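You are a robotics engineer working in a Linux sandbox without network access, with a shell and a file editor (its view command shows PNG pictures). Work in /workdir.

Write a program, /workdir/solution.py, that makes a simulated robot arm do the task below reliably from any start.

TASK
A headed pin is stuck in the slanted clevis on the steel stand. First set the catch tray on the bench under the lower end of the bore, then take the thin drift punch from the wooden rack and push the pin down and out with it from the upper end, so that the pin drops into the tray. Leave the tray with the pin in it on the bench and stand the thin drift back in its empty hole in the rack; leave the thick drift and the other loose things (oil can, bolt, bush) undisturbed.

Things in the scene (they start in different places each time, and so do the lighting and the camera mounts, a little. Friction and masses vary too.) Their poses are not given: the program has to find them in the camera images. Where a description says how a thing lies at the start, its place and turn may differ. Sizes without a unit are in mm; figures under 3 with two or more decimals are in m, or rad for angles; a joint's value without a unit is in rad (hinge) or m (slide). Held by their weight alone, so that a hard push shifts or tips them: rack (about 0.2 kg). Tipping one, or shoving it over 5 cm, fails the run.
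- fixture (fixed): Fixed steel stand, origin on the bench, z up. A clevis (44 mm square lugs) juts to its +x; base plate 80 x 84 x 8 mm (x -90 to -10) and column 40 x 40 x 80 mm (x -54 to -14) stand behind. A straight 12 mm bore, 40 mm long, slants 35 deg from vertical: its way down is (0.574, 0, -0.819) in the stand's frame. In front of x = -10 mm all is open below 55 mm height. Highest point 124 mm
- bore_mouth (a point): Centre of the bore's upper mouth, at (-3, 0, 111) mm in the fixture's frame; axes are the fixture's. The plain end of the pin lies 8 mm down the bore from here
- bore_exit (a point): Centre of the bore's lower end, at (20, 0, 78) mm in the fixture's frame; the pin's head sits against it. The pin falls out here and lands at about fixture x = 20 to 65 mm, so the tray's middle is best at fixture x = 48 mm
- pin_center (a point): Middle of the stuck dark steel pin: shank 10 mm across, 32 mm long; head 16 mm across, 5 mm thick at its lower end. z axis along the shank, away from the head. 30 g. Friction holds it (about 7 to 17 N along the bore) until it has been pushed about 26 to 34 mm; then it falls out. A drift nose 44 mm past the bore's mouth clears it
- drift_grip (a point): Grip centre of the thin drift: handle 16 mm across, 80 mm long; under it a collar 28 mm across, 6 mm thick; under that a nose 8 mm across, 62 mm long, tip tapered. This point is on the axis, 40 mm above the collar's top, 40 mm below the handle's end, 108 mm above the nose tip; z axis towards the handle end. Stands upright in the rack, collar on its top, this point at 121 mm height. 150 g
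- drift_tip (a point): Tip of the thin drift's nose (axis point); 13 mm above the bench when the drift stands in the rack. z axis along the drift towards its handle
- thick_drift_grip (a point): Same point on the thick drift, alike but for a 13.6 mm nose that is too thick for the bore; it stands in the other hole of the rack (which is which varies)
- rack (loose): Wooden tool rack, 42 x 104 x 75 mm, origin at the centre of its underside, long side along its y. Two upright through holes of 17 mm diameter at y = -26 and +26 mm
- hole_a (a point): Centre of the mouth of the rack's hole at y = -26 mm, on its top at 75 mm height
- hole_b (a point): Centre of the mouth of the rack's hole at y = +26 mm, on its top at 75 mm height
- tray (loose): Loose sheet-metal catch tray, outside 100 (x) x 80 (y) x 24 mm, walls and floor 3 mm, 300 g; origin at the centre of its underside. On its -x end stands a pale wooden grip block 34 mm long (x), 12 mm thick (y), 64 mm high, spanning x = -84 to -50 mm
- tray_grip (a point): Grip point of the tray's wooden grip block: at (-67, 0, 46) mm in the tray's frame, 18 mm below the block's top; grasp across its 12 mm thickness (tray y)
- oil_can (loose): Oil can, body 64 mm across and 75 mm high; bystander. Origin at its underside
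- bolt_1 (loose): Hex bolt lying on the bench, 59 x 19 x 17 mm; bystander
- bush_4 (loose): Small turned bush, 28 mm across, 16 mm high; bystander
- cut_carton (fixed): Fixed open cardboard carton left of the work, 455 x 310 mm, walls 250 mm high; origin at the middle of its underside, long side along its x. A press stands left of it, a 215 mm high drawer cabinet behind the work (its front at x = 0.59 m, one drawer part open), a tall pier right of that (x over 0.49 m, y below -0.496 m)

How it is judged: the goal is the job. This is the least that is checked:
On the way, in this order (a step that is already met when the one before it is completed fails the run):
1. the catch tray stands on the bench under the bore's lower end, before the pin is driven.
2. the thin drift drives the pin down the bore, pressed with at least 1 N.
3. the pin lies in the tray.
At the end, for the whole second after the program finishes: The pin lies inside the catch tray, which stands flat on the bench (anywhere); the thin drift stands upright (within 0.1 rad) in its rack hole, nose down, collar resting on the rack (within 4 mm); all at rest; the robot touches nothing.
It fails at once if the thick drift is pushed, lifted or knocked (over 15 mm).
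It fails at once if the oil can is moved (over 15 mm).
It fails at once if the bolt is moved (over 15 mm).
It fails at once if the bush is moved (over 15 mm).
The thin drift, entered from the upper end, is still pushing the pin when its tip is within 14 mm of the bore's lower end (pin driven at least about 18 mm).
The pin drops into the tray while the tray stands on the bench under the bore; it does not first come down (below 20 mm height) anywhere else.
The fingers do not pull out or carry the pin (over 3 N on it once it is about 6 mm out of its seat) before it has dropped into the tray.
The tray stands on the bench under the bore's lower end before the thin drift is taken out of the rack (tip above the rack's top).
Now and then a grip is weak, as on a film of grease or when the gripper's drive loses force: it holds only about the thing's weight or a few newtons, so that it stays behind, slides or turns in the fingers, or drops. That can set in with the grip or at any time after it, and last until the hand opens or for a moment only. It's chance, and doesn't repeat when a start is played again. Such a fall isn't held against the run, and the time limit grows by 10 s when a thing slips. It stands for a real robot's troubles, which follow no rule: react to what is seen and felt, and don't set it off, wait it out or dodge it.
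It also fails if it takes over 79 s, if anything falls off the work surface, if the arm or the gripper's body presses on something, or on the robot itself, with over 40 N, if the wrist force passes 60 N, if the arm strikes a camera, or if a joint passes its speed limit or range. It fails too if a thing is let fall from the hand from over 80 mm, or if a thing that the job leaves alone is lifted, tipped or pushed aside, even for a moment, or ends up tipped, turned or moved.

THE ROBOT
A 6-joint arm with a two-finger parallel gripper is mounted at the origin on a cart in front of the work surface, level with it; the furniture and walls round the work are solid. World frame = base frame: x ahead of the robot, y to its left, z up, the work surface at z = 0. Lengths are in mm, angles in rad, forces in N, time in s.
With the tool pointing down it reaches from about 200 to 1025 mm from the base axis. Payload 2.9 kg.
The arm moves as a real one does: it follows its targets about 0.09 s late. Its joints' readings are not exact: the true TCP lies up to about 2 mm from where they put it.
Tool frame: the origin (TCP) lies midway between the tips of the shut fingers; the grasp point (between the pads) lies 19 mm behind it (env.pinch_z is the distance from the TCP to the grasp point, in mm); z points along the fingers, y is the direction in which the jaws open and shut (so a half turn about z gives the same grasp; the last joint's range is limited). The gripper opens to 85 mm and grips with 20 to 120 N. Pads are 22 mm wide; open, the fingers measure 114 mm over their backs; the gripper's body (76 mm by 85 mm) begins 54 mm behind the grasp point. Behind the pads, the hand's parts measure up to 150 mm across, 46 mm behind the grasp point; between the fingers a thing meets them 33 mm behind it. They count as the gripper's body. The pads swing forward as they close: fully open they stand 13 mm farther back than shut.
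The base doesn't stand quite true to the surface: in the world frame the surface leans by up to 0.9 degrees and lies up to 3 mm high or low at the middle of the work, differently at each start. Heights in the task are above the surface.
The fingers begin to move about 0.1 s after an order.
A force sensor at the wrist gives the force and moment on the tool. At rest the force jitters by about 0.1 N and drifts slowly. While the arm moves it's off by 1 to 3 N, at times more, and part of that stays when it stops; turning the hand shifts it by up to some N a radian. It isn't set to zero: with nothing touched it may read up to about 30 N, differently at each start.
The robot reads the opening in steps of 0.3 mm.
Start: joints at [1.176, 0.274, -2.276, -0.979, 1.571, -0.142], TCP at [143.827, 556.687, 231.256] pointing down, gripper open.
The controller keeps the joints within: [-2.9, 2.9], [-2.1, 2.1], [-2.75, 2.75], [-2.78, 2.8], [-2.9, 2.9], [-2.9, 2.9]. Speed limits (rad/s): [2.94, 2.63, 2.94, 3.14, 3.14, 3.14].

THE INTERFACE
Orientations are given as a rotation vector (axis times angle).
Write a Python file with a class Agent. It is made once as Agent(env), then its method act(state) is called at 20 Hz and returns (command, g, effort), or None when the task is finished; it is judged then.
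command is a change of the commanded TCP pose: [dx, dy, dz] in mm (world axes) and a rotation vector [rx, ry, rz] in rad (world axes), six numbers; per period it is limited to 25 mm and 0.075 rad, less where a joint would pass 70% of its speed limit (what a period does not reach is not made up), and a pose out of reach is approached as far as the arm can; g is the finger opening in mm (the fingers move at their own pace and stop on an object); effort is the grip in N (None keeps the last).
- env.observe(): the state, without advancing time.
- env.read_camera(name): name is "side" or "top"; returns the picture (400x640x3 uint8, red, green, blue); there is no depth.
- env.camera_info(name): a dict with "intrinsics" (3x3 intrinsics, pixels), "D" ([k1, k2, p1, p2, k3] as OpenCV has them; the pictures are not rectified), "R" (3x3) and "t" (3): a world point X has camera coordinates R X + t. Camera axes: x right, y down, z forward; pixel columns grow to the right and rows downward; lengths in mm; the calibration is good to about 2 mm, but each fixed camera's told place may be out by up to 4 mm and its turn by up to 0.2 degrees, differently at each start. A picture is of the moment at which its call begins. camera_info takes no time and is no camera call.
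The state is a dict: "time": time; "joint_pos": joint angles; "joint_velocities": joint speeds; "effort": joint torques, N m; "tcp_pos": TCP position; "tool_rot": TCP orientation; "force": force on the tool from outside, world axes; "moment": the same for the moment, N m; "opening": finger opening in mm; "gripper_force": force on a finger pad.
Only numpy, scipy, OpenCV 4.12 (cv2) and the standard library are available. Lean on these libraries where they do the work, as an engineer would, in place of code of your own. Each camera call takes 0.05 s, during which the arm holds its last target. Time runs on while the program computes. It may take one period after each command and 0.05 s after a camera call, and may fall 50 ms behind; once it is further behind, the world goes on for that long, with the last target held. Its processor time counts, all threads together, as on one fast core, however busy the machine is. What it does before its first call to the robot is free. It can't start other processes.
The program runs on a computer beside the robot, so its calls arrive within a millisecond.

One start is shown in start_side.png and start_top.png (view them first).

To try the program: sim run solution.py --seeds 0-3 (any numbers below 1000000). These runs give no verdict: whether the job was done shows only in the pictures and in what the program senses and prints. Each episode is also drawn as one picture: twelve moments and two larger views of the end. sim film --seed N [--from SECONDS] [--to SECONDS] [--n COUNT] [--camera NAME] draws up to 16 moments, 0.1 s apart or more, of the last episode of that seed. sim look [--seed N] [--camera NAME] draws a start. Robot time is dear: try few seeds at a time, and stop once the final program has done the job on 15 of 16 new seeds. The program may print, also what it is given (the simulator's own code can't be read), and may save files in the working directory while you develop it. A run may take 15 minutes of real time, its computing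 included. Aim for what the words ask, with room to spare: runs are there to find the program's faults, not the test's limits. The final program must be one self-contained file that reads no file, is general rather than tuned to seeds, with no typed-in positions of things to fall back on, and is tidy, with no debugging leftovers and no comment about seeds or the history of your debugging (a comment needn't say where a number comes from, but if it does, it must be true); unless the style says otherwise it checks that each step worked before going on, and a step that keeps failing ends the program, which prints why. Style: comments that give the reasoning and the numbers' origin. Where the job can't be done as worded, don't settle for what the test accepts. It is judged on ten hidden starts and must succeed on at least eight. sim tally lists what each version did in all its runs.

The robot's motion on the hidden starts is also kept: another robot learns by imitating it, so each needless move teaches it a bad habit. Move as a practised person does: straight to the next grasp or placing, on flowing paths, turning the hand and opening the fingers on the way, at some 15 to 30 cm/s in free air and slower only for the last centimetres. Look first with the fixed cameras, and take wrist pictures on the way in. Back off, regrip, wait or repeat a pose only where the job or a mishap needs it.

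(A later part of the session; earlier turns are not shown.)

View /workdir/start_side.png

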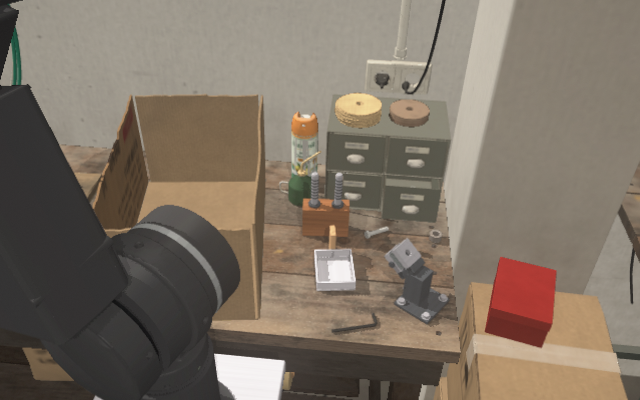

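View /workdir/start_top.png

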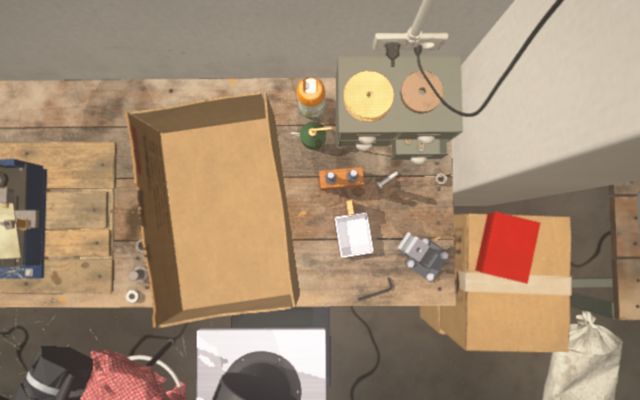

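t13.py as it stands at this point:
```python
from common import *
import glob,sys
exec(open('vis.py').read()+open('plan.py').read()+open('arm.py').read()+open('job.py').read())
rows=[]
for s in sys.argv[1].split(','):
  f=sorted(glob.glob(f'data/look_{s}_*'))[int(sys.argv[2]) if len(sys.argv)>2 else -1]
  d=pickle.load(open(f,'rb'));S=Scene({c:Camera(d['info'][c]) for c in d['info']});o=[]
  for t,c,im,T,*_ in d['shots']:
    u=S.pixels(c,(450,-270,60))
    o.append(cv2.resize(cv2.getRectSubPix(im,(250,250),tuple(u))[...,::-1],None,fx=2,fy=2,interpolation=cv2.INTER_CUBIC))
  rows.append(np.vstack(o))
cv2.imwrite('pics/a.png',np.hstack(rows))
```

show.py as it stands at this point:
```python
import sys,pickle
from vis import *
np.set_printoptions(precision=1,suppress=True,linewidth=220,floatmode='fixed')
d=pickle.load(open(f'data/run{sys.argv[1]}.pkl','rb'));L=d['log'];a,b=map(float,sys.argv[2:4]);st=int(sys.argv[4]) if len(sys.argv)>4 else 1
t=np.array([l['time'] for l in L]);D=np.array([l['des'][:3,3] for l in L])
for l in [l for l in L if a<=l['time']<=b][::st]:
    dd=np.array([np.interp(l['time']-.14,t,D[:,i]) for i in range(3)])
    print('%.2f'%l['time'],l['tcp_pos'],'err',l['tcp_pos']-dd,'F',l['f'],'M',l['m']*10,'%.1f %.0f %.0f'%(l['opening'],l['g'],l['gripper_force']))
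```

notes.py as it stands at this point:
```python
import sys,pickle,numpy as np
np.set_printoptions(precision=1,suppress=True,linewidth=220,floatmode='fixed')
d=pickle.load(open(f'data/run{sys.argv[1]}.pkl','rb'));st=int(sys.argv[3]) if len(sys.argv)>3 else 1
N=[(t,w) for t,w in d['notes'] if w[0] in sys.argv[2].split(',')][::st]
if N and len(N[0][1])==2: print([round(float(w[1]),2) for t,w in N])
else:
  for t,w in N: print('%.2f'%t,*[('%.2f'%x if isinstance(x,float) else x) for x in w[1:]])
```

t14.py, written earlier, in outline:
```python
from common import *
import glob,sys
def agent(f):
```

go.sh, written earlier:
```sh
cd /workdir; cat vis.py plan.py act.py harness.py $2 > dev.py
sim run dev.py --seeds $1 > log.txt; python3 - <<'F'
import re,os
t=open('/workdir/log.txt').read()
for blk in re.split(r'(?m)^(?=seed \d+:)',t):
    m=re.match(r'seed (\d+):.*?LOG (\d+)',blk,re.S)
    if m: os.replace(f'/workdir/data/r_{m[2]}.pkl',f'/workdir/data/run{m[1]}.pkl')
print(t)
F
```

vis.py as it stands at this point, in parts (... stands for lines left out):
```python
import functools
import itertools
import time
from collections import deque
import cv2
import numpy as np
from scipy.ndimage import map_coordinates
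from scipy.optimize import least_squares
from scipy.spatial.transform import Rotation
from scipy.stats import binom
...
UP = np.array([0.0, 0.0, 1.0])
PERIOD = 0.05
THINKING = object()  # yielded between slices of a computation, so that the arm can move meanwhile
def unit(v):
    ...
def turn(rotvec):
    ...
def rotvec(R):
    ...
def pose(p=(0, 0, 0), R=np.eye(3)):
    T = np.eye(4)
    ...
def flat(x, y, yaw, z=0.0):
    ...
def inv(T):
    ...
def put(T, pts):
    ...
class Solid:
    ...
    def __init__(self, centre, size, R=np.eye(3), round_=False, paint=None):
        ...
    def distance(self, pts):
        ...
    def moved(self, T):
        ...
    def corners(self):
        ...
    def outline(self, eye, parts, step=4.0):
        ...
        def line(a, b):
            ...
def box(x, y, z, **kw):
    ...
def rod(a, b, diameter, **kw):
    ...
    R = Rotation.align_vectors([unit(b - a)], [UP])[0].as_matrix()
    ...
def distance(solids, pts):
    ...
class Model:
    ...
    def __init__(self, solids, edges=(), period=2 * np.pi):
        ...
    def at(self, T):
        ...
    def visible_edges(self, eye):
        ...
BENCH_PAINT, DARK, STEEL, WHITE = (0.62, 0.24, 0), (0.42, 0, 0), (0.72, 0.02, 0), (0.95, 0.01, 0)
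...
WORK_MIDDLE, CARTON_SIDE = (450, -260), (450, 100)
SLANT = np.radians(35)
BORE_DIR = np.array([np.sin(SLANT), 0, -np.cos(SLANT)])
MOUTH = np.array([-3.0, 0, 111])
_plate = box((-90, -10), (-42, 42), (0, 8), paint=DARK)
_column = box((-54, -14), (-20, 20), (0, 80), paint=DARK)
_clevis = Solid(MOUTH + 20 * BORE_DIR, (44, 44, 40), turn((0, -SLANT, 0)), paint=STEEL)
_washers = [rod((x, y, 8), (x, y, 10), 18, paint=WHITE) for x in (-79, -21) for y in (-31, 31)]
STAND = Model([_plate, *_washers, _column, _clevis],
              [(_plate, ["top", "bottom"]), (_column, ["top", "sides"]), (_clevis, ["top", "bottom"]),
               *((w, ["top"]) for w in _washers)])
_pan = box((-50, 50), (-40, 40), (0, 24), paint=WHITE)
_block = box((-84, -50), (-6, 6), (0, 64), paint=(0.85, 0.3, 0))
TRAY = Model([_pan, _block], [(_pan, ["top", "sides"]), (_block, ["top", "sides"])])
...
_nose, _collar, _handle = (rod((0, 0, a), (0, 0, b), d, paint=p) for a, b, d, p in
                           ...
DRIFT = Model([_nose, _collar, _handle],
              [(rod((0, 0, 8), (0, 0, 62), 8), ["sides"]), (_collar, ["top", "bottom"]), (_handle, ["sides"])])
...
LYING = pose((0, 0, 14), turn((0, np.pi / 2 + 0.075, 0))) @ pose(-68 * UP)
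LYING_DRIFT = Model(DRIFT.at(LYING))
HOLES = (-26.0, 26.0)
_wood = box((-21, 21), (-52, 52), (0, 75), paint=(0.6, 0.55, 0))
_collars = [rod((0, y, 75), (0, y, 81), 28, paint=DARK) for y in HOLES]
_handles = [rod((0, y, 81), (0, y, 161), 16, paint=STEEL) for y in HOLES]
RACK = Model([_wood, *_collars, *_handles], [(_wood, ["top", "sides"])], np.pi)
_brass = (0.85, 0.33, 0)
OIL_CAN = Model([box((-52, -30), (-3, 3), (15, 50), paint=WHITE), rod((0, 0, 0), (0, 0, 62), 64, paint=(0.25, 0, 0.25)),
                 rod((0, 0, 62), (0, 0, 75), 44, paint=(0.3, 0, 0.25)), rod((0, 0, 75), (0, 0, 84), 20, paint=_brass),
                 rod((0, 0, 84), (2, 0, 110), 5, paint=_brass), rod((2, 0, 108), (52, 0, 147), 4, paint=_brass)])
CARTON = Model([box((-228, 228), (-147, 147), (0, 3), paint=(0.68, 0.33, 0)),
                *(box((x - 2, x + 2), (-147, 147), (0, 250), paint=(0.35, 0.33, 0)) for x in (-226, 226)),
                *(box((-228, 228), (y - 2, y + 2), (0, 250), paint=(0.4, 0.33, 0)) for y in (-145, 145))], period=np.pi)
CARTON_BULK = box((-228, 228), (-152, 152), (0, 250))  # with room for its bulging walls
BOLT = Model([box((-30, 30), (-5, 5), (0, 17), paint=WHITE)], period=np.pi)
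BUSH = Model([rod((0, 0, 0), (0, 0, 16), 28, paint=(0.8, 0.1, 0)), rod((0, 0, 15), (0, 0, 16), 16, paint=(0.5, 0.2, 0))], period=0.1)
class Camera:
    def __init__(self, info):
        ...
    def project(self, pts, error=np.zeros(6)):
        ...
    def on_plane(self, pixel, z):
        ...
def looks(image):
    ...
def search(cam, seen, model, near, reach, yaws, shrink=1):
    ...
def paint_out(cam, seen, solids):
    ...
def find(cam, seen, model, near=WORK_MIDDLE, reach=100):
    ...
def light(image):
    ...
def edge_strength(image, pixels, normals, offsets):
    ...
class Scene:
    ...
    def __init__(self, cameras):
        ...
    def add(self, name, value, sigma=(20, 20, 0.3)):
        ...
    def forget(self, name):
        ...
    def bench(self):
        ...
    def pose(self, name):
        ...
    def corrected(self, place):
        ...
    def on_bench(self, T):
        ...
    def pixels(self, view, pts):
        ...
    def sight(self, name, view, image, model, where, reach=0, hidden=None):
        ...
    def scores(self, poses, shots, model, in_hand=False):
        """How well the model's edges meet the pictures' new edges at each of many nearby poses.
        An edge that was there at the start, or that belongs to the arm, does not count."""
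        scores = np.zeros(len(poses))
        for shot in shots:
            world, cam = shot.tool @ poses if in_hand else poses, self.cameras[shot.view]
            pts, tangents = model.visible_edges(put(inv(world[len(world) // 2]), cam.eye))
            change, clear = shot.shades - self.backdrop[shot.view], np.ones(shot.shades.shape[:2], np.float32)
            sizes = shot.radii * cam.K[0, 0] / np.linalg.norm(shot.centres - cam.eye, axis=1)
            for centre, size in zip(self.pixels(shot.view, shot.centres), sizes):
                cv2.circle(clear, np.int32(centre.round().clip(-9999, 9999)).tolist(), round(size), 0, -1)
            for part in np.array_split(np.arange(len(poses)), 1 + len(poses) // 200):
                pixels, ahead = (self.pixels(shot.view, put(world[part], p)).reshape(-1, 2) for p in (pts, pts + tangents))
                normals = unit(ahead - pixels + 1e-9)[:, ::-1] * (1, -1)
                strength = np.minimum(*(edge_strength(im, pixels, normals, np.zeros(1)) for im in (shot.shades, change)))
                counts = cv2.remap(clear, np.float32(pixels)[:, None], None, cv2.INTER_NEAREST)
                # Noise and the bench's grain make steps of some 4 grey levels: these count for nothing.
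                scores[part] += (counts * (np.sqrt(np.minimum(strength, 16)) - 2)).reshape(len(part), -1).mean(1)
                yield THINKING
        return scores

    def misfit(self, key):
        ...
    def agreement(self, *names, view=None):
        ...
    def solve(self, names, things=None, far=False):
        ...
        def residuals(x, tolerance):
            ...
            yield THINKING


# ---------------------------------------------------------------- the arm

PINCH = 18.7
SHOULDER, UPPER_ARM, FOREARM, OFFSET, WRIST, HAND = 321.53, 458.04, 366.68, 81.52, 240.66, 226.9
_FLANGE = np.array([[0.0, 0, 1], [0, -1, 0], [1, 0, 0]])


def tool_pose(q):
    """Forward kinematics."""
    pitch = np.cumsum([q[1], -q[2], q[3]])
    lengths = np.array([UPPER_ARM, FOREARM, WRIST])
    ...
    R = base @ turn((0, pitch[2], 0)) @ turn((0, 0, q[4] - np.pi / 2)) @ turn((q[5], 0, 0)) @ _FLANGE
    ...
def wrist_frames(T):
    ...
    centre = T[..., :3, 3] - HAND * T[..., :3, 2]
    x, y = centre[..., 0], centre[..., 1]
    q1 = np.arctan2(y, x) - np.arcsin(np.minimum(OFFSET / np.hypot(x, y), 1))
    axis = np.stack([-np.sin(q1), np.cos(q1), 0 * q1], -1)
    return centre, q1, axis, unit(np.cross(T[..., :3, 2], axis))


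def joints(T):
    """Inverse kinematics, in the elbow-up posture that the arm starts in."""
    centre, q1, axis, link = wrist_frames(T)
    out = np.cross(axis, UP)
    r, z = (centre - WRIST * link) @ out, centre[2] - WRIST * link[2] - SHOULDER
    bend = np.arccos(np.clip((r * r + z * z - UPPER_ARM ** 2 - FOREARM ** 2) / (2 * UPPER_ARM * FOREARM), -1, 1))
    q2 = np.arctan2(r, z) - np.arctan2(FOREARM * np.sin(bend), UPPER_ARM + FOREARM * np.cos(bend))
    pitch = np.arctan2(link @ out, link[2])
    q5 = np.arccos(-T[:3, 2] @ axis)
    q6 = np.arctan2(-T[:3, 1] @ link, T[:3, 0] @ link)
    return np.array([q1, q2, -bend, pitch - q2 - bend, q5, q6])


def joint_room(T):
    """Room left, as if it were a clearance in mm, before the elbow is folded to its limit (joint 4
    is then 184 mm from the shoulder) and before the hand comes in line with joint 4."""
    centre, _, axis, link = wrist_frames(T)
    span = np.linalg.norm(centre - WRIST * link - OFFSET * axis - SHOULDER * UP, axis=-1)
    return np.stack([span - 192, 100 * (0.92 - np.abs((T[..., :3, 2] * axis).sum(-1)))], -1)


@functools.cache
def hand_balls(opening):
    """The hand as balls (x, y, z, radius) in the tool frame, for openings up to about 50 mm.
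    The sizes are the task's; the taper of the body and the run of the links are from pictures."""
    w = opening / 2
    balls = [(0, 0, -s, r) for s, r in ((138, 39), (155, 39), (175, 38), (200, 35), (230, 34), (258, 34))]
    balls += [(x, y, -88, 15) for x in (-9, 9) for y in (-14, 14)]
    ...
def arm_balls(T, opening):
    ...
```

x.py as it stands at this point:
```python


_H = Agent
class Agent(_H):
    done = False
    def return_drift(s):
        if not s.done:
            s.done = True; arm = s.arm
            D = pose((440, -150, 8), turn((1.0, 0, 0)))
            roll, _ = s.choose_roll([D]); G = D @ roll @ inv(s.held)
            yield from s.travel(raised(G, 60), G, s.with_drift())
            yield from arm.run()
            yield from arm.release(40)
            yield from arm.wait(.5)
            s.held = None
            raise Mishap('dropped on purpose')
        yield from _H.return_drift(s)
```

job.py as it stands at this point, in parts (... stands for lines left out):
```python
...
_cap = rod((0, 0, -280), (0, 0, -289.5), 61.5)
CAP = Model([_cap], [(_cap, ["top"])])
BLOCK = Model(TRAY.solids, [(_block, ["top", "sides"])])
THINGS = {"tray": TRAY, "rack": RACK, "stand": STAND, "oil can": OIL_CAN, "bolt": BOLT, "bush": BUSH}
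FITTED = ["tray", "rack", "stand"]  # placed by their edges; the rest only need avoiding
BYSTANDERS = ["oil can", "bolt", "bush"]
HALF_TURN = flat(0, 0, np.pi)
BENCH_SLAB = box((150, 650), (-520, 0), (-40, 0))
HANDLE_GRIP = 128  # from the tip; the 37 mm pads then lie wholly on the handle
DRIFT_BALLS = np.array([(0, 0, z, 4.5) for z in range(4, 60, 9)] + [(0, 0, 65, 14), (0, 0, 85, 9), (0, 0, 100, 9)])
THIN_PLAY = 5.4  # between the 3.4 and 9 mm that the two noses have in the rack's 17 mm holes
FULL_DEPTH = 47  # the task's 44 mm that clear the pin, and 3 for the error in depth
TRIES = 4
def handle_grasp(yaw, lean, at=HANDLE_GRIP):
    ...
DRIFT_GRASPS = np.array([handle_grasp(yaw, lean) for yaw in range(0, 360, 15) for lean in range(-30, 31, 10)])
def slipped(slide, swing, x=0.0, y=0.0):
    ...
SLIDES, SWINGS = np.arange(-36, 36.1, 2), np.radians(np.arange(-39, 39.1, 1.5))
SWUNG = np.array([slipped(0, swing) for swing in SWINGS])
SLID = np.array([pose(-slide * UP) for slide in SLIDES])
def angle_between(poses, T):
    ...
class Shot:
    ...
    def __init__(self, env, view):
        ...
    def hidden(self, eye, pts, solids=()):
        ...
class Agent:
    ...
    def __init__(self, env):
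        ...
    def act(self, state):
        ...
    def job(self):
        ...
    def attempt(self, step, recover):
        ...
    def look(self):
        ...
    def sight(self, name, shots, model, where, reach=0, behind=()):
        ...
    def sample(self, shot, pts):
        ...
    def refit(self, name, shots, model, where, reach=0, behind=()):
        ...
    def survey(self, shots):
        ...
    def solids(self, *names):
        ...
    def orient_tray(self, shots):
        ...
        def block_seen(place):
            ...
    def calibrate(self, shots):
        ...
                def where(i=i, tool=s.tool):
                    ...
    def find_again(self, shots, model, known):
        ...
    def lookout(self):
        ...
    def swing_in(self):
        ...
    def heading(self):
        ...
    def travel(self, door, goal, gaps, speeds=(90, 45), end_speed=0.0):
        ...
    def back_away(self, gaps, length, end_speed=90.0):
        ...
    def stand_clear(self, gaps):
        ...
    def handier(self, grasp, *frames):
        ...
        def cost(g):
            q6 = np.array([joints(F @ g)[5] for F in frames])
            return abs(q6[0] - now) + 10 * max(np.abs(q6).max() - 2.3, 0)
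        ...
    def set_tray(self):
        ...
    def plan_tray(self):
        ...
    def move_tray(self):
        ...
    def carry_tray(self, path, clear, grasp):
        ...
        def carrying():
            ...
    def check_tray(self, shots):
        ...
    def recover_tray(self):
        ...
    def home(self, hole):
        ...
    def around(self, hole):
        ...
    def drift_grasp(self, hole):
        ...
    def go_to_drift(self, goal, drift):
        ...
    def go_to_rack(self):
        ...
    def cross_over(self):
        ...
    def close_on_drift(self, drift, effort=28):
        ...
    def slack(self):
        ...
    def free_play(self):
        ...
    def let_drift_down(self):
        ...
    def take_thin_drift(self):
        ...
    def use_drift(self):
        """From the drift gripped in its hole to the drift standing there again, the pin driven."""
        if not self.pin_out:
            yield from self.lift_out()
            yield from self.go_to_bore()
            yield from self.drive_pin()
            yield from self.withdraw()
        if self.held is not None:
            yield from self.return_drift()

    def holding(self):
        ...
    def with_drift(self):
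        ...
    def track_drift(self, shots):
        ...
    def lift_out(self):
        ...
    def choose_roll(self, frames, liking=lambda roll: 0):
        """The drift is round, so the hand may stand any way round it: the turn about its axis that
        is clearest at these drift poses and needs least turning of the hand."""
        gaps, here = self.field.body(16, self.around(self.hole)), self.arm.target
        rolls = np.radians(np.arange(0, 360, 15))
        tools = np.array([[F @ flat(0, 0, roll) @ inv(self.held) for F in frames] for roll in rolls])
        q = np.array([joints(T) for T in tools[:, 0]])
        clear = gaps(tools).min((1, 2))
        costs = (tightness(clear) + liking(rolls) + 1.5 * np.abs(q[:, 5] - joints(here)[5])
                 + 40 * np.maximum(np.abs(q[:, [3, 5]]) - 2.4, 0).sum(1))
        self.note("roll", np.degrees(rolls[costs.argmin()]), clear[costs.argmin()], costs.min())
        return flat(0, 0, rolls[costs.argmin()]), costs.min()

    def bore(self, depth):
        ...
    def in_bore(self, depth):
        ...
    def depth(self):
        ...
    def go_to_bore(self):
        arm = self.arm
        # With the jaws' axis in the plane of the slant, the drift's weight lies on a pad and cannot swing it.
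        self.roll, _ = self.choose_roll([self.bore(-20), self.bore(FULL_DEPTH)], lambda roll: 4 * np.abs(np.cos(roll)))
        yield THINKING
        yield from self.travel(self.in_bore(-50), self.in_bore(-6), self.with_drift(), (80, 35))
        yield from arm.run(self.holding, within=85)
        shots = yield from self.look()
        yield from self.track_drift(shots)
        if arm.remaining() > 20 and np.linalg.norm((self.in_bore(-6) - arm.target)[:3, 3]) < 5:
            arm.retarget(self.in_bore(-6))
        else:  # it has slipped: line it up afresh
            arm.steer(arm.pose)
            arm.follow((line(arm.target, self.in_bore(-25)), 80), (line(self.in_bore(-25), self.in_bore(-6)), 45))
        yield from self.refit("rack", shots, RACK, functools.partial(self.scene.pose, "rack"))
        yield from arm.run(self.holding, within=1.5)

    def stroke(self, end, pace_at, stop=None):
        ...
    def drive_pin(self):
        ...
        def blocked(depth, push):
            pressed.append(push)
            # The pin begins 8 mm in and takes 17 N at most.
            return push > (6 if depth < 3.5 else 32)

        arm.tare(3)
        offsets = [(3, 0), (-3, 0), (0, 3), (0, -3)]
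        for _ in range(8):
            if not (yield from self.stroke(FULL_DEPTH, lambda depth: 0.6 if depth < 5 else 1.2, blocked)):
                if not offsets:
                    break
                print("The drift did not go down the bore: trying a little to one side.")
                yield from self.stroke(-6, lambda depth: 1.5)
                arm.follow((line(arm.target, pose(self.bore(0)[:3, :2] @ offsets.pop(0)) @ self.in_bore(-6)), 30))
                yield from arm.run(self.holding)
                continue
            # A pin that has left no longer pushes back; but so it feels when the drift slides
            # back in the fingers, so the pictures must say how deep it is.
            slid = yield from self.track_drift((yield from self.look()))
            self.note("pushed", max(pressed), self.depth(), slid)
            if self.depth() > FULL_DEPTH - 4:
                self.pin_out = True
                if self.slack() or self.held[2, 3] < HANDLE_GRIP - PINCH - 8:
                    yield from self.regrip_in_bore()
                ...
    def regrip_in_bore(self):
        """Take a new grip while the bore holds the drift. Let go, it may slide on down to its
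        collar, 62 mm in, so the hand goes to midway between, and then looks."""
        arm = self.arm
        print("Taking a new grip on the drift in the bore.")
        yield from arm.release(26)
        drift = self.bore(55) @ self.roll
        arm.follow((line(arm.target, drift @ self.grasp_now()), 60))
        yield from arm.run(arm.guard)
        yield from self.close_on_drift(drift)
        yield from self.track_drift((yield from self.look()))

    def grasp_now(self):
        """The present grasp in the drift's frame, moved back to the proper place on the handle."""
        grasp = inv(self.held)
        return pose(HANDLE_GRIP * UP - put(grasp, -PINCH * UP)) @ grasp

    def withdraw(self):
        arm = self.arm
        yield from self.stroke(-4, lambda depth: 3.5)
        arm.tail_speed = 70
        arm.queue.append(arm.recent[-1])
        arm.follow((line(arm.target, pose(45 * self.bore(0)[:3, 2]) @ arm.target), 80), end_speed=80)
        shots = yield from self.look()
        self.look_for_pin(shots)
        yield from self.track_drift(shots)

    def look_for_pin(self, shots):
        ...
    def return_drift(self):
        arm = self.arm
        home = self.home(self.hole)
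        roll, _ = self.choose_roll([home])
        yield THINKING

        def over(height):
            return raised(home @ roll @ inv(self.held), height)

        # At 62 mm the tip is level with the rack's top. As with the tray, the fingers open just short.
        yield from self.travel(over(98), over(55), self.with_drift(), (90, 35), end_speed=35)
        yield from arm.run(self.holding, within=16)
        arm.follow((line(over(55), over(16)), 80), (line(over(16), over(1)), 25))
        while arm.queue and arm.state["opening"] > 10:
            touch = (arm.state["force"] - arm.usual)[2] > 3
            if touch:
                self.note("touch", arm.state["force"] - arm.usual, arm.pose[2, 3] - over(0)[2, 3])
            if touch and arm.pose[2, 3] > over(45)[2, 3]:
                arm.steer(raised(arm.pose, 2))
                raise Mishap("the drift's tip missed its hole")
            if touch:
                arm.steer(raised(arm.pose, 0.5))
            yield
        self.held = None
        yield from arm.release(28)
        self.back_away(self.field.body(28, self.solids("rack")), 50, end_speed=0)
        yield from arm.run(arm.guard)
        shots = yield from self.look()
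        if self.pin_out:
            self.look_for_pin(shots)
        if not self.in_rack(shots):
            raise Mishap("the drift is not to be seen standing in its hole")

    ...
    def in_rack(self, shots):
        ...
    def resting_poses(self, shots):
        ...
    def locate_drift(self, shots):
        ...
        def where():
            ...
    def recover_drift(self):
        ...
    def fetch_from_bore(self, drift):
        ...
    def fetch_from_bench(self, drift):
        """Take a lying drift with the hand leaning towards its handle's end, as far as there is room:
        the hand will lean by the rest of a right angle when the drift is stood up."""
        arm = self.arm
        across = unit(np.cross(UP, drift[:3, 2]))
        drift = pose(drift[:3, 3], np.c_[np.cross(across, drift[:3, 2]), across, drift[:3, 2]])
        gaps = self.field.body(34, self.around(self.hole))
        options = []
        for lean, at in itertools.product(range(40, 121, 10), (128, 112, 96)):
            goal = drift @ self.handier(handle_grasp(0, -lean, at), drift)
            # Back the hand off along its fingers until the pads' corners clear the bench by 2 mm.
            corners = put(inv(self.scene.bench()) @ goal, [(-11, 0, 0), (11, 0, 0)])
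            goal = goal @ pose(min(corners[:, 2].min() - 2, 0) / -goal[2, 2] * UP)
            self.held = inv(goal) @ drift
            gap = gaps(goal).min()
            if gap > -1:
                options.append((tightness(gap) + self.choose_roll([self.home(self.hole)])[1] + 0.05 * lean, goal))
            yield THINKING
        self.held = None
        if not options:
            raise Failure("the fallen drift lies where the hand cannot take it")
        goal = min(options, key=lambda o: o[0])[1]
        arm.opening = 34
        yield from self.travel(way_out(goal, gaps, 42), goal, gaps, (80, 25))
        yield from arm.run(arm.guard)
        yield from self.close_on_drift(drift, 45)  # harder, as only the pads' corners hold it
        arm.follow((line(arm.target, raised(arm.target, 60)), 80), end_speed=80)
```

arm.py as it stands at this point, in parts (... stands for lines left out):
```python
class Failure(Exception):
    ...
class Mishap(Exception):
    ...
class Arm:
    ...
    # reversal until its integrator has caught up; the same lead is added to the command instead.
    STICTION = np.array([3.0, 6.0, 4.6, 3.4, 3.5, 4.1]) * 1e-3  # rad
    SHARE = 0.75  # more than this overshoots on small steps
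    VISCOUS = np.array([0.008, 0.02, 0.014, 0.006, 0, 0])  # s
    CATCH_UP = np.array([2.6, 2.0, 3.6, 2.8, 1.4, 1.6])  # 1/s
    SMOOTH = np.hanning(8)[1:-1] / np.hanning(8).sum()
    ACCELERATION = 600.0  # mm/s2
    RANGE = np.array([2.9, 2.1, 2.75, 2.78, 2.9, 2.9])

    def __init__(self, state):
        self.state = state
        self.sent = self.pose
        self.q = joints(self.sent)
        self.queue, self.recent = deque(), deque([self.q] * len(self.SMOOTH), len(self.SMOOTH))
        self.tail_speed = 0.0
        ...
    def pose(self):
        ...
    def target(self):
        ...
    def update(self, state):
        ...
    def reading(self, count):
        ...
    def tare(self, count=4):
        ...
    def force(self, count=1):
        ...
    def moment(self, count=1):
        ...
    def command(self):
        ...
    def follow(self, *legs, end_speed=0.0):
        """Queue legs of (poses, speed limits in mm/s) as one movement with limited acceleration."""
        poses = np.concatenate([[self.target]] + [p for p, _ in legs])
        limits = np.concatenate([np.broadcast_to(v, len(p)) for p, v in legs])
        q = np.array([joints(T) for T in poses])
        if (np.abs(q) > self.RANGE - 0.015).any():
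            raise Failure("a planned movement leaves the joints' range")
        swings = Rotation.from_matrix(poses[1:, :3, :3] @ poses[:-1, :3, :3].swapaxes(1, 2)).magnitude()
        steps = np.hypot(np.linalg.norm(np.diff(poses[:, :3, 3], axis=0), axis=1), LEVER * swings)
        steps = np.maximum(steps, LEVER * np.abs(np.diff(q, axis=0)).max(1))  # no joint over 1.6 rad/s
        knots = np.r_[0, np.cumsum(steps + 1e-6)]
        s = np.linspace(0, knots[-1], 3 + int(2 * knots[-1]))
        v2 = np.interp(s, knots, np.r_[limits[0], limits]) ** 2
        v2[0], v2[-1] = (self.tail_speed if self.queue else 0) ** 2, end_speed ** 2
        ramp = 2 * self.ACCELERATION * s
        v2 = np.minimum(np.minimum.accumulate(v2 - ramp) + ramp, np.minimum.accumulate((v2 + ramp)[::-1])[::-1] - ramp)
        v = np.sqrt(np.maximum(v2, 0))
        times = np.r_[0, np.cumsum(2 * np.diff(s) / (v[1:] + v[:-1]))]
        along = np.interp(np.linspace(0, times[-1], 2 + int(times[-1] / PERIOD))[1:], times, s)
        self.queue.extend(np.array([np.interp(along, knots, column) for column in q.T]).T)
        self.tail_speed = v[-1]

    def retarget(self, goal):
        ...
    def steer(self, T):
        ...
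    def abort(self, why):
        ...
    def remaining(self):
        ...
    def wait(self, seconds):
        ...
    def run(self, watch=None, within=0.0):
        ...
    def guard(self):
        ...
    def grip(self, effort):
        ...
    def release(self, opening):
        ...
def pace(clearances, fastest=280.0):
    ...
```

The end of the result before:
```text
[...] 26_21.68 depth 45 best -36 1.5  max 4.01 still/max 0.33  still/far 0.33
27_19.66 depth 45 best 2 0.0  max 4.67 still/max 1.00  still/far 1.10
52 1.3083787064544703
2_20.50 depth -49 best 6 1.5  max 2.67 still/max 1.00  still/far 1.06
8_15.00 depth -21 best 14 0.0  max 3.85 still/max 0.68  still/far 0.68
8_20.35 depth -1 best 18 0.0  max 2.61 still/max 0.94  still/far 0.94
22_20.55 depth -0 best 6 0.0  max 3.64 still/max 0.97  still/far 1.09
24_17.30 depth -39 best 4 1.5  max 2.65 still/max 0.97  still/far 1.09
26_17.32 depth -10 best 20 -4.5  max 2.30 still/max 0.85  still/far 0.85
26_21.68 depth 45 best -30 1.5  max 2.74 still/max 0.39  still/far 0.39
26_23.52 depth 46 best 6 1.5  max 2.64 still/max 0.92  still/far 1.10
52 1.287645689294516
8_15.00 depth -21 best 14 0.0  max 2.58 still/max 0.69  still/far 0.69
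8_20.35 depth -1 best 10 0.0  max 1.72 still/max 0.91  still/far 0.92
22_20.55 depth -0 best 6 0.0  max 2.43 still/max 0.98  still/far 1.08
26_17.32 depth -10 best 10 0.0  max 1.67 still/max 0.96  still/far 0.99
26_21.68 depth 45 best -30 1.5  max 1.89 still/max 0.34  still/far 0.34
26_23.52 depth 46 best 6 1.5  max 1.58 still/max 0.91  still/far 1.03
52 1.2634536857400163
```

```bash
cd /workdir; python3 - <<'E'
s=open('vis.py').read()
s=s.replace('''                # Noise and the bench's grain make steps of some 4 grey levels: these count for nothing.
''','''                # Noise makes steps of some 4 grey levels, which count for nothing; from 16 on all
                # count alike, or one shadow's edge on the white tray would outvote the whole drift.
''')
open('vis.py','w').write(s)
s=open('job.py').read()
s=s.replace('''        moved = scores.max() > 1.5 and scores[still].max() < 0.87 * scores.max()
        self.held = guess = poses[scores.argmax()] if moved else self.held
''','''        moved = scores.max() > 1 and scores[still].max() < 0.82 * scores.max()
        guess = poses[scores.argmax()] if moved else self.held
''').replace("> 0.35:  # else too little of it is seen for a fine fit","> 0.38:  # else too little of it is seen to overrule what is known")
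open('job.py','w').write(s)
E
python3 t14.py | grep -E "drops|located"
```

```text
drops/d10.pkl
located [np.float64(-1.8), np.float64(0.6), np.float64(0.8)] 0.4748201438848921
drops/d11.pkl
located [np.float64(-1.2), np.float64(3.9), np.float64(2.8)] 0.6256983240223464
drops/d4.pkl
located [np.float64(-2.0), np.float64(3.9), np.float64(3.1)] 0.6333333333333333
drops/look_12_20.75.pkl
located [np.float64(-2.1), np.float64(2.2), np.float64(2.4)] 0.41899441340782123
drops/look_6_25.10.pkl
located [np.float64(2.2), np.float64(-1.6), np.float64(-1.7)] 0.6496350364963503
drops/look_6_38.80.pkl
located [np.float64(-1.2), np.float64(-1.2), np.float64(-1.6)] 0.4603174603174603
drops/look_8_30.00.pkl
located [np.float64(-1.5), np.float64(3.8), np.float64(3.5)] 0.6271186440677966
Traceback (most recent call last):
  File "/workdir/t14.py", line 34, in <module>
    cv2.imwrite('pics/a.png',np.hstack(rows))
                             ~~~~~~~~~^^^^^^
ValueError: need at least one array to concatenate
```

```bash
cd /workdir; sed -i 's/if share < 0.4 or best < 5:  # false finds score up to 4, true ones 6 to 11/if share < 0.5 or best < 1.8:  # true finds: shares of about 0.6 and scores of 2.2 or more/' job.py
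sed -i 's/D = pose((440, -150, 8), turn((1.0, 0, 0)))/D = pose((490, -150, 3), turn((0.17, -0.2, 0)))/' x.py; F="shift|option|play|tray check|pin "; bash go.sh 26,29 x.py | grep -v -E "$F";  python3 t13.py 26,29 6
```

View /workdir/pics/a.png

```text
seed 26: ran (31.7 s)
{'wrist_N': 14.57, 'joint_speed': 0.43}
17.85 track False 16.00 0.00 0.96 [-0.23  0.01  0.85 -0.36] 0.49
21.70 track False 6.00 4.50 0.95 [2.46 0.   0.72 0.82] 0.50
21.70 pushed 16.88 50.11
23.00 track False 2.00 0.00 1.00 [-0.72  0.   -0.74  1.04] 0.63
Trying again at 26.7 s: dropped on purpose
29.45 in rack 48 0.39717376
30.40 located [np.float64(-1.2), np.float64(1.8), np.float64(2.1)] 0.41
Stopped: the drift is lost from sight
end 30.4
seed 29: ran (33.16 s, 0.11 s of it while the program computed)
{'wrist_N': 15.42, 'joint_speed': 0.34}
19.15 track False -2.00 -1.50 1.00 [ 0.45 -0.01  1.15 -0.13] 0.55
22.85 track False 2.00 1.50 1.00 [2.06 0.   0.91 0.61] 0.58
22.85 pushed 17.83 49.56
24.20 track False -2.00 1.50 1.00 [-0.97  0.01  0.71  0.52] 0.71
Trying again at 28.1 s: dropped on purpose
30.85 in rack 48 0.39489806
31.86 located [np.float64(-1.7), np.float64(3.9), np.float64(3.2)] 0.48
Stopped: the drift is lost from sight
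end 31.9
2 run
```

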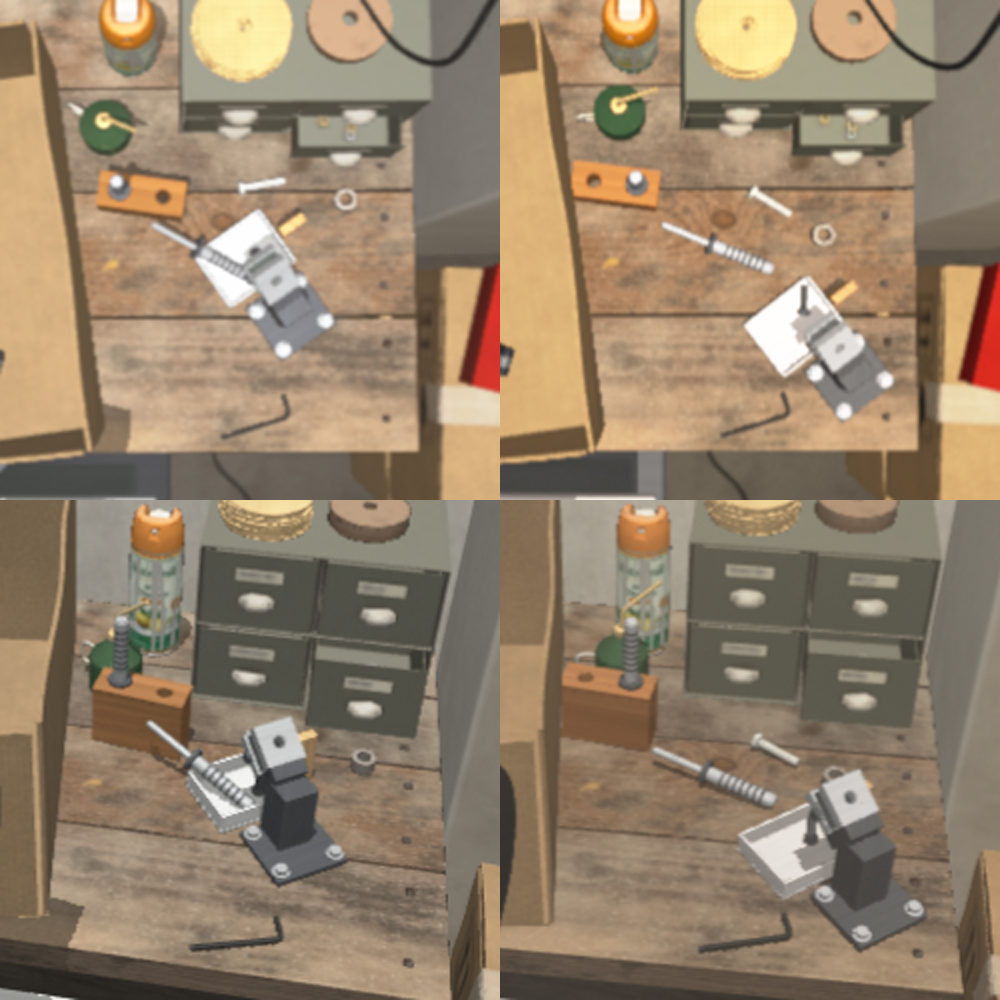

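```bash
cd /workdir; sed -i 's/if share < 0.5 or best < 1.8:  # true finds: shares of about 0.6 and scores of 2.2 or more/if share * best < 1.2:  # true finds give 1.4 or more, false ones up to 1/' job.py; F="shift|option|play|tray check|pin "; bash go.sh 29 x.py | grep -v -E "$F"; sim film --seed 29 --from 31 --n 16 --camera side
```

```text
seed 29: ran (52.05 s, 0.15 s of it while the program computed)
{'wrist_N': 15.4, 'joint_speed': 0.34}
Trying again at 6.5 s: the tray slipped in the fingers
9.85 tray again 0.95 0.88 [ 391.79 -177.42    2.55]
Trying again at 14.0 s: the tray slipped in the fingers
17.35 tray again 0.95 0.88 [ 394.53 -205.09    2.54]
33.96 track False 6.00 1.50 0.95 [ 0.29 -0.01  1.2   0.11] 0.52
37.66 track False 2.00 1.50 1.00 [1.69 0.   0.66 0.58] 0.51
37.66 pushed 17.83 49.15
39.01 track False 6.00 4.50 0.99 [-0.59  0.01  0.94  0.77] 0.67
Trying again at 43.0 s: dropped on purpose
45.66 in rack 48 0.39546773
46.40 located [np.float64(-1.3), np.float64(3.9), np.float64(3.2)] 0.46
The drift is found: bench
Stopped: a planned movement leaves the joints' range
end 50.8
1 run
picture: /workdir/pics/part_1_29.png
```

```bash
cd /workdir; python3 show.py 29 6.1 6.6 2; python3 show.py 29 13.4 14.1 2;python3 notes.py 29 roll,route,gripped | tail -32; python3 -c "
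import pickle,numpy as np
L=pickle.load(open('data/run29.pkl','rb'))['log'];print(np.round([l['joint_pos'] for l in L[-80::16]],2))"
```

View /workdir/pics/part_1_29.png

```text
6.10 [ 444.0 -208.8   40.5] err [0.5 0.1 2.6] F [-2.5  2.6  5.1] M [ 4.8  7.4 -0.1] 11.2 0 42
6.20 [ 444.0 -208.8   40.4] err [0.5 0.2 2.5] F [0.2 1.5 2.7] M [ 2.1  1.2 -1.4] 11.2 0 42
6.30 [ 444.0 -208.8   40.4] err [0.4 0.2 2.1] F [-1.0  1.2 -0.4] M [ 0.9  2.0 -0.9] 11.5 0 25
6.40 [ 443.1 -208.2   41.7] err [-0.4  0.8  0.8] F [ 0.5  0.1 -2.5] M [-0.5 -1.1 -0.3] 11.5 0 22
6.50 [ 443.0 -208.3   47.1] err [-0.5  0.8  1.2] F [ 0.1  0.9 -1.4] M [ 1.5 -1.0 -1.1] 11.5 0 18
6.60 [ 443.6 -210.9   53.3] err [0.4 0.2 3.0] F [ 0.2  0.5 -0.7] M [ 1.3 -0.7 -1.4] 11.5 26 15
13.40 [ 443.2 -211.5   40.8] err [ 0.8 -0.2  2.6] F [ 0.1 -0.1  0.9] M [-1.2  1.3  0.0] 11.2 0 42
13.50 [ 443.2 -211.5   40.8] err [ 0.8 -0.2  2.5] F [-0.1 -0.1  1.0] M [-1.2  1.3  0.0] 11.2 0 42
13.60 [ 442.8 -211.3   41.0] err [0.4 0.1 1.5] F [-0.2  0.0 -4.0] M [-1.8 -3.1 -0.1] 11.2 0 42
13.70 [ 442.0 -210.7   44.1] err [-0.4  0.7  0.7] F [ 0.0 -0.2 -3.8] M [-1.6 -2.5 -0.0] 11.2 0 42
13.80 [ 442.2 -212.0   50.8] err [-0.1  0.0  2.2] F [ 0.1  0.4 -2.5] M [-1.2 -2.7 -0.1] 11.2 0 42
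13.90 [ 441.7 -217.2   55.0] err [ 0.1 -0.6  3.3] F [-0.2  0.4 -0.9] M [-0.3  0.9  0.6] 11.2 0 41
14.00 [ 440.3 -229.2   55.3] err [ 0.3 -1.7  3.0] F [ 1.2  2.2 -1.7] M [ 2.4 -1.2 -1.4] 11.2 26 39
14.10 [ 439.7 -237.5   55.8] err [1.4 1.8 2.7] F [-0.3 -2.5 -2.3] M [-3.4 -0.3  1.1] 11.2 26 39
2.60 0 10.43 6
6.10 11.25 [-2.5  2.6  5.1] [ 0.5  0.7 -0.0]
6.90 0 13.62 6
10.35 0 10.42 6
13.35 11.25 [-0.0 -0.1  1.0] [-0.1  0.1 -0.0]
14.35 0 13.65 6
17.90 0 10.42 6
21.01 11.25 [-1.3  0.2  3.5] [0.1 0.4 0.0]
23.11 0 9.38 6
26.31 15.10 [-1.1  0.2  2.2] 27.24
29.21 15.10 [-0.2 -0.3 -1.0] 27.39
31.16 90.00 16.00 1.18
31.26 0 10.08 6
39.01 120.00 16.00 0.55
39.11 0 8.62 6
43.16 0 14.33 6
46.45 90.00 0.90 42.42
46.45 90.00 -5.57 117.87
46.50 90.00 0.58 46.12
46.50 90.00 0.62 45.67
46.50 90.00 -4.16 100.85
46.50 90.00 0.52 52.80
46.50 90.00 0.51 52.89
46.55 90.00 0.47 53.39
46.55 90.00 0.62 134.17
46.55 90.00 0.67 133.62
46.75 0 15.28 6
50.55 13.91 [-1.7 -0.6  3.9] 44.39
50.55 345.00 3.91 113.88
50.75 0 4.77 2.77
[[-0.12 -0.45 -2.62 -0.6   1.57  0.18]
 [-0.41 -0.33 -2.59 -0.61  1.67  0.2 ]
 [-0.77  0.16 -2.48 -0.83  1.83  0.47]
 [-0.92  0.65 -2.39 -1.19  2.02  0.95]
 [-0.9   0.8  -2.4  -1.34  2.03  1.  ]]
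```

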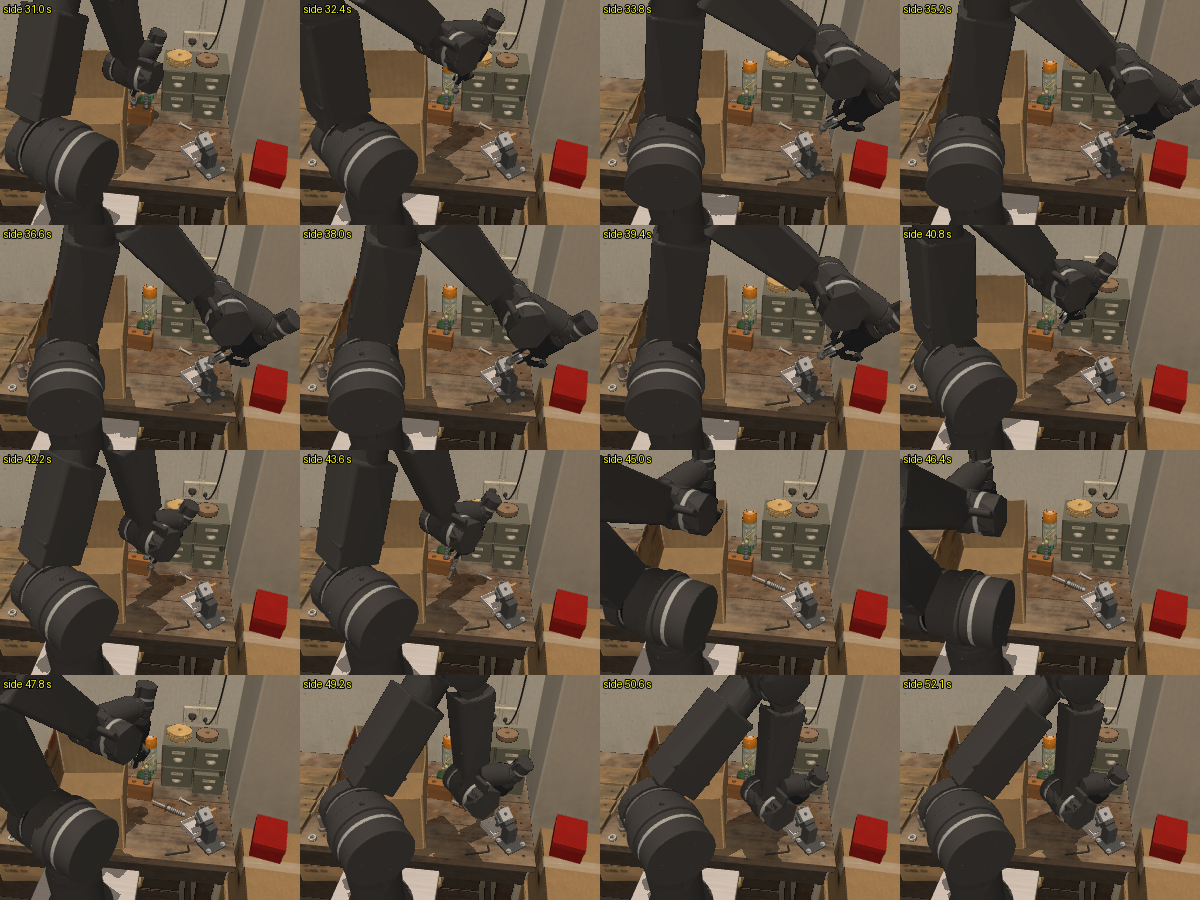

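```bash
cd /workdir; python3 - <<'E'
s=open('job.py').read()
s=s.replace('''                if self.slack() or self.held[2, 3] < HANDLE_GRIP - PINCH - 8:
''','''                gripped_at, askew = put(inv(self.held), -PINCH * UP)[2], -self.held[2, 2] < np.cos(0.6)
                if self.slack() or askew or gripped_at < HANDLE_GRIP - 8:
''')
s=s.replace('''        drift = self.bore(55) @ self.roll
        arm.follow((line(arm.target, drift @ self.grasp_now()), 60))
''','''        drift = self.bore(55) @ self.roll
        goal = min((drift @ handle_grasp(yaw, 0) for yaw in (0, 180)), key=lambda T: -T[:3, 1] @ arm.target[:3, 1])
        arm.follow((line(arm.target, goal), 90))
''')
a=s.index("    def grasp_now"); b=s.index("    def withdraw")
s=s[:a]+s[b:]
s=s.replace('''        return flat(0, 0, rolls[costs.argmin()]), costs.min()''','''        if clear[costs.argmin()] < -3:
            raise Failure("the hand has no room to work with the drift")
        return flat(0, 0, rolls[costs.argmin()])''').replace("self.roll, _ = self.choose_roll","self.roll = self.choose_roll").replace("roll, _ = self.choose_roll","roll = self.choose_roll")
s=s.replace('''            self.held = inv(goal) @ drift
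            gap = gaps(goal).min()
            if gap > -1:
                options.append((tightness(gap) + self.choose_roll([self.home(self.hole)])[1] + 0.05 * lean, goal))
            yield THINKING
        self.held = None
''','''            gap = gaps(goal).min()
            if gap > -1:
                options.append((tightness(gap) + 0.15 * lean - 0.1 * at, goal))
            yield THINKING
''')
s=s.replace('''        """Take a lying drift with the hand leaning towards its handle's end, as far as there is room:
        the hand will lean by the rest of a right angle when the drift is stood up."""''','''        """Take a lying drift with the hand leaning towards its handle's end, as far as there is room.
        A grip so askew has no room at the rack, but it has at the bore, where it can be put right."""''')
s=s.replace('''        arm.follow((line(arm.target, raised(arm.target, 60)), 80), end_speed=80)''','''        arm.follow((line(arm.target, raised(arm.target, 60)), 80), end_speed=80)
        yield from self.work_at_bore()''')
s=s.replace('''            yield from self.go_to_bore()
            yield from self.drive_pin()
            yield from self.withdraw()
        if self.held is not None:
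            yield from self.return_drift()
''','''            yield from self.work_at_bore()
        if self.held is not None:
            yield from self.return_drift()

    def work_at_bore(self):
        yield from self.go_to_bore()
        yield from self.drive_pin()
        yield from self.withdraw()
''')
open('job.py','w').write(s)
E
sed -i 's/roll, _ = s.choose/roll = s.choose/' x.py; F="shift|option|play|tray check|pin "; bash go.sh 29 x.py | grep -v -E "$F"; python3 notes.py 29 roll,route,gripped | tail -8
```

```text
seed 29: ran (37.72 s, 0.12 s of it while the program computed)
{'wrist_N': 15.24, 'joint_speed': 0.34}
19.45 track False 4.00 -1.50 1.00 [ 0.54 -0.01  1.37 -0.13] 0.52
23.15 track False 2.00 1.50 1.00 [1.99 0.   0.84 0.61] 0.57
23.15 pushed 17.45 49.47
24.50 track False -2.00 1.50 1.00 [-0.94  0.01  0.71  0.51] 0.72
Trying again at 28.4 s: dropped on purpose
31.20 in rack 48 0.40086925
32.17 located [np.float64(-1.7), np.float64(3.9), np.float64(3.1)] 0.47
The drift is found: bench
Stopped: a planned movement leaves the joints' range
end 36.4
1 run
16.75 0 9.95 6
24.50 120.00 16.00 0.55
24.60 0 9.94 6
28.65 0 14.36 6
32.47 0 13.64 6
36.27 13.91 [-1.3 -1.4  4.0] 44.48
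36.27 90.00 16.00 2.51
36.42 0 13.83 6
```

```bash
cd /workdir; cat > t18.py <<'E'
from t14 import *
d=pickle.load(open('data/run29.pkl','rb'));st=d['log'][-1]
A,shots=agent(sorted(glob.glob('data/look_29_*'))[-1]);S=A.scene;A.note=lambda *a:print(*a)
A.field=Field();run(A.field.add(FURNITURE + [CARTON_BULK.moved(S.pose("carton"))] + A.solids("stand", *BYSTANDERS)))
w,D=run(A.locate_drift(shots));A.arm=Arm(st);T=A.arm.pose;A.held=inv(T)@D;print(A.held, joints(T))
A.arm.follow((line(T,raised(T,60)),80),end_speed=80)
def fol(*legs,**k):
    print(np.array([joints(T) for p,_ in legs for T in p])[::2]);raise SystemExit
A.arm.follow=fol;run(A.go_to_bore())
E
python3 t18.py
```

```text
in rack 48 0.40086925
located [np.float64(-1.7), np.float64(3.9), np.float64(3.1)] 0.4742857142857143
[[   0.34    0.      0.94 -119.6 ]
 [   0.     -1.      0.      0.58]
 [   0.94    0.     -0.34   43.15]
 [   0.      0.      0.      1.  ]] [-0.89  0.83 -2.4  -1.45  1.93  1.03]
roll 270.0 16.0 2.5027949848990936
route 0 13.825611731433128 6
[[-0.89  0.63 -2.42 -1.26  1.93  1.03]
 [-0.89  0.66 -2.49 -1.5   1.9   1.02]
 [-0.9   0.71 -2.55 -1.74  1.86  0.99]
 [-0.92  0.78 -2.6  -1.97  1.83  0.94]
 [-0.96  0.86 -2.64 -2.21  1.81  0.89]
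 [-1.    0.95 -2.67 -2.44  1.81  0.82]
 [-1.05  1.05 -2.68 -2.65  1.82  0.74]
 [-1.12  1.13 -2.69 -2.85  1.85  0.66]
 [-1.19  1.21 -2.68 -3.02  1.9   0.58]
 [-1.26  1.27 -2.67 -3.16  1.97  0.5 ]
 [-1.34  1.33 -2.65 -3.28  2.05  0.43]
 [-1.42  1.38 -2.62 -3.38  2.15  0.38]
 [-1.48  1.43 -2.57 -3.45  2.24  0.35]
 [-1.53  1.47 -2.49 -3.52  2.32  0.34]
 [-1.54  1.5  -2.44 -3.54  2.35  0.35]
 [-1.53  1.51 -2.43 -3.55  2.34  0.35]
 [-1.51  1.53 -2.42 -3.56  2.32  0.36]
 [-1.5   1.54 -2.4  -3.56  2.31  0.37]
 [-1.49  1.56 -2.39 -3.57  2.3   0.37]
 [-1.48  1.57 -2.38 -3.58  2.29  0.38]
 [-1.46  1.59 -2.36 -3.58  2.28  0.38]]
```

```bash
cd /workdir; python3 - <<'E'
s=open('vis.py').read()
a=s.index("def last_joint"); b=s.index("@functools.cache")
s=s[:a]+'''def joints(T):
    """Inverse kinematics for tool poses (..., 4, 4), in the elbow-up posture that the arm starts in."""
    def dot(a, b):
        return (a * b).sum(-1)
    centre, q1, axis, link = wrist_frames(T)
    out, joint4 = np.stack([np.cos(q1), np.sin(q1), 0 * q1], -1), centre - WRIST * link
    r, z = dot(joint4, out), joint4[..., 2] - SHOULDER
    bend = np.arccos(np.clip((r * r + z * z - UPPER_ARM ** 2 - FOREARM ** 2) / (2 * UPPER_ARM * FOREARM), -1, 1))
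    q2 = np.arctan2(r, z) - np.arctan2(FOREARM * np.sin(bend), UPPER_ARM + FOREARM * np.cos(bend))
    q4 = np.arctan2(dot(link, out), link[..., 2]) - q2 - bend
    q5 = np.arccos(-dot(T[..., :3, 2], axis))
    q6 = np.arctan2(-dot(T[..., :3, 1], link), dot(T[..., :3, 0], link))
    return np.stack([q1, q2, -bend, q4, q5, q6], -1)


def joint_room(T):
    """Room left, as if it were a clearance in mm, before a joint is at its stop and before the hand
    comes in line with joint 4, where the wrist would have to spin."""
    q = joints(T)
    return np.concatenate([300 * (JOINT_RANGE - 0.025 - np.abs(q)), 100 * (0.92 - np.abs(np.cos(q[..., 4:5])))], -1)


'''+s[b:]
s=s.replace("_FLANGE = np","JOINT_RANGE = np.array([2.9, 2.1, 2.75, 2.78, 2.9, 2.9])\n_FLANGE = np")
open('vis.py','w').write(s)
s=open('arm.py').read()
s=s.replace("    RANGE = np.array([2.9, 2.1, 2.75, 2.78, 2.9, 2.9])\n","").replace("self.RANGE","JOINT_RANGE").replace("q = np.array([joints(T) for T in poses])","q = joints(poses)")
open('arm.py','w').write(s)
s=open('job.py').read()
s=s.replace("last_joint(tools)","joints(tools)[:, 5]").replace("last_joint(here)","joints(here)[5]").replace("np.array([joints(F @ g)[5] for F in frames])","joints(np.array(frames) @ g)[:, 5]")
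open('job.py','w').write(s)
E
python3 t18.py | tail -23 | sed -n '1,3p;20,23p';F="shift|option|play|tray check|pin "; bash go.sh 29 x.py | grep -v -E "$F"; python3 notes.py 29 roll,route,gripped | tail -8
```

```text
roll 105.00000000000001 15.702392578125 4.387243972103334
route 0 16.0 6
[[-0.89  0.63 -2.42 -1.26  1.93  1.03]
 [-1.1   0.6  -1.38  0.72  1.4   2.42]
 [-1.09  0.6  -1.39  0.7   1.41  2.42]
 [-1.09  0.61 -1.4   0.69  1.41  2.42]
 [-1.08  0.61 -1.41  0.68  1.42  2.42]]
seed 29: ran (49.65 s)
{'wrist_N': 16.62, 'joint_speed': 0.46}
19.00 track False 4.00 -1.50 1.00 [ 0.69 -0.01  1.24 -0.21] 0.55
22.70 track False 2.00 1.50 1.00 [1.67 0.   0.78 0.68] 0.56
22.70 pushed 17.64 49.15
24.00 track False -4.00 0.00 0.99 [-0.69  0.01  0.79  0.52] 0.71
Trying again at 28.0 s: dropped on purpose
30.70 in rack 48 0.39519203
31.55 located [np.float64(-1.7), np.float64(3.9), np.float64(3.2)] 0.53
The drift is found: bench
38.55 track False 2.00 0.00 1.00 [ 0.98 -0.01 -0.32 -0.43] 0.55
42.60 track False 4.00 0.00 0.98 [ 1.29 -0.01 -1.07 -0.29] 0.49
42.60 pushed 0.52 48.62
Taking a new grip on the drift in the bore.
46.90 track False -6.00 1.50 1.00 [ 1.82  0.01  1.09 -0.72] 0.44
48.35 track False 8.00 0.00 0.91 [ 2.   -0.01 -0.17 -0.76] 0.51
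Stopped: the hand has no room to work with the drift
end 48.4
1 run
24.10 0 8.42 6
28.20 0 14.35 6
31.90 0 13.59 6
35.75 13.91 [-1.6 -0.1  3.8] 44.66
35.75 285.00 16.00 4.34
35.80 0 16.00 6
46.70 15.10 [-1.7 -1.3  4.0] 27.89
48.35 105.00 -11.63 196.93
```

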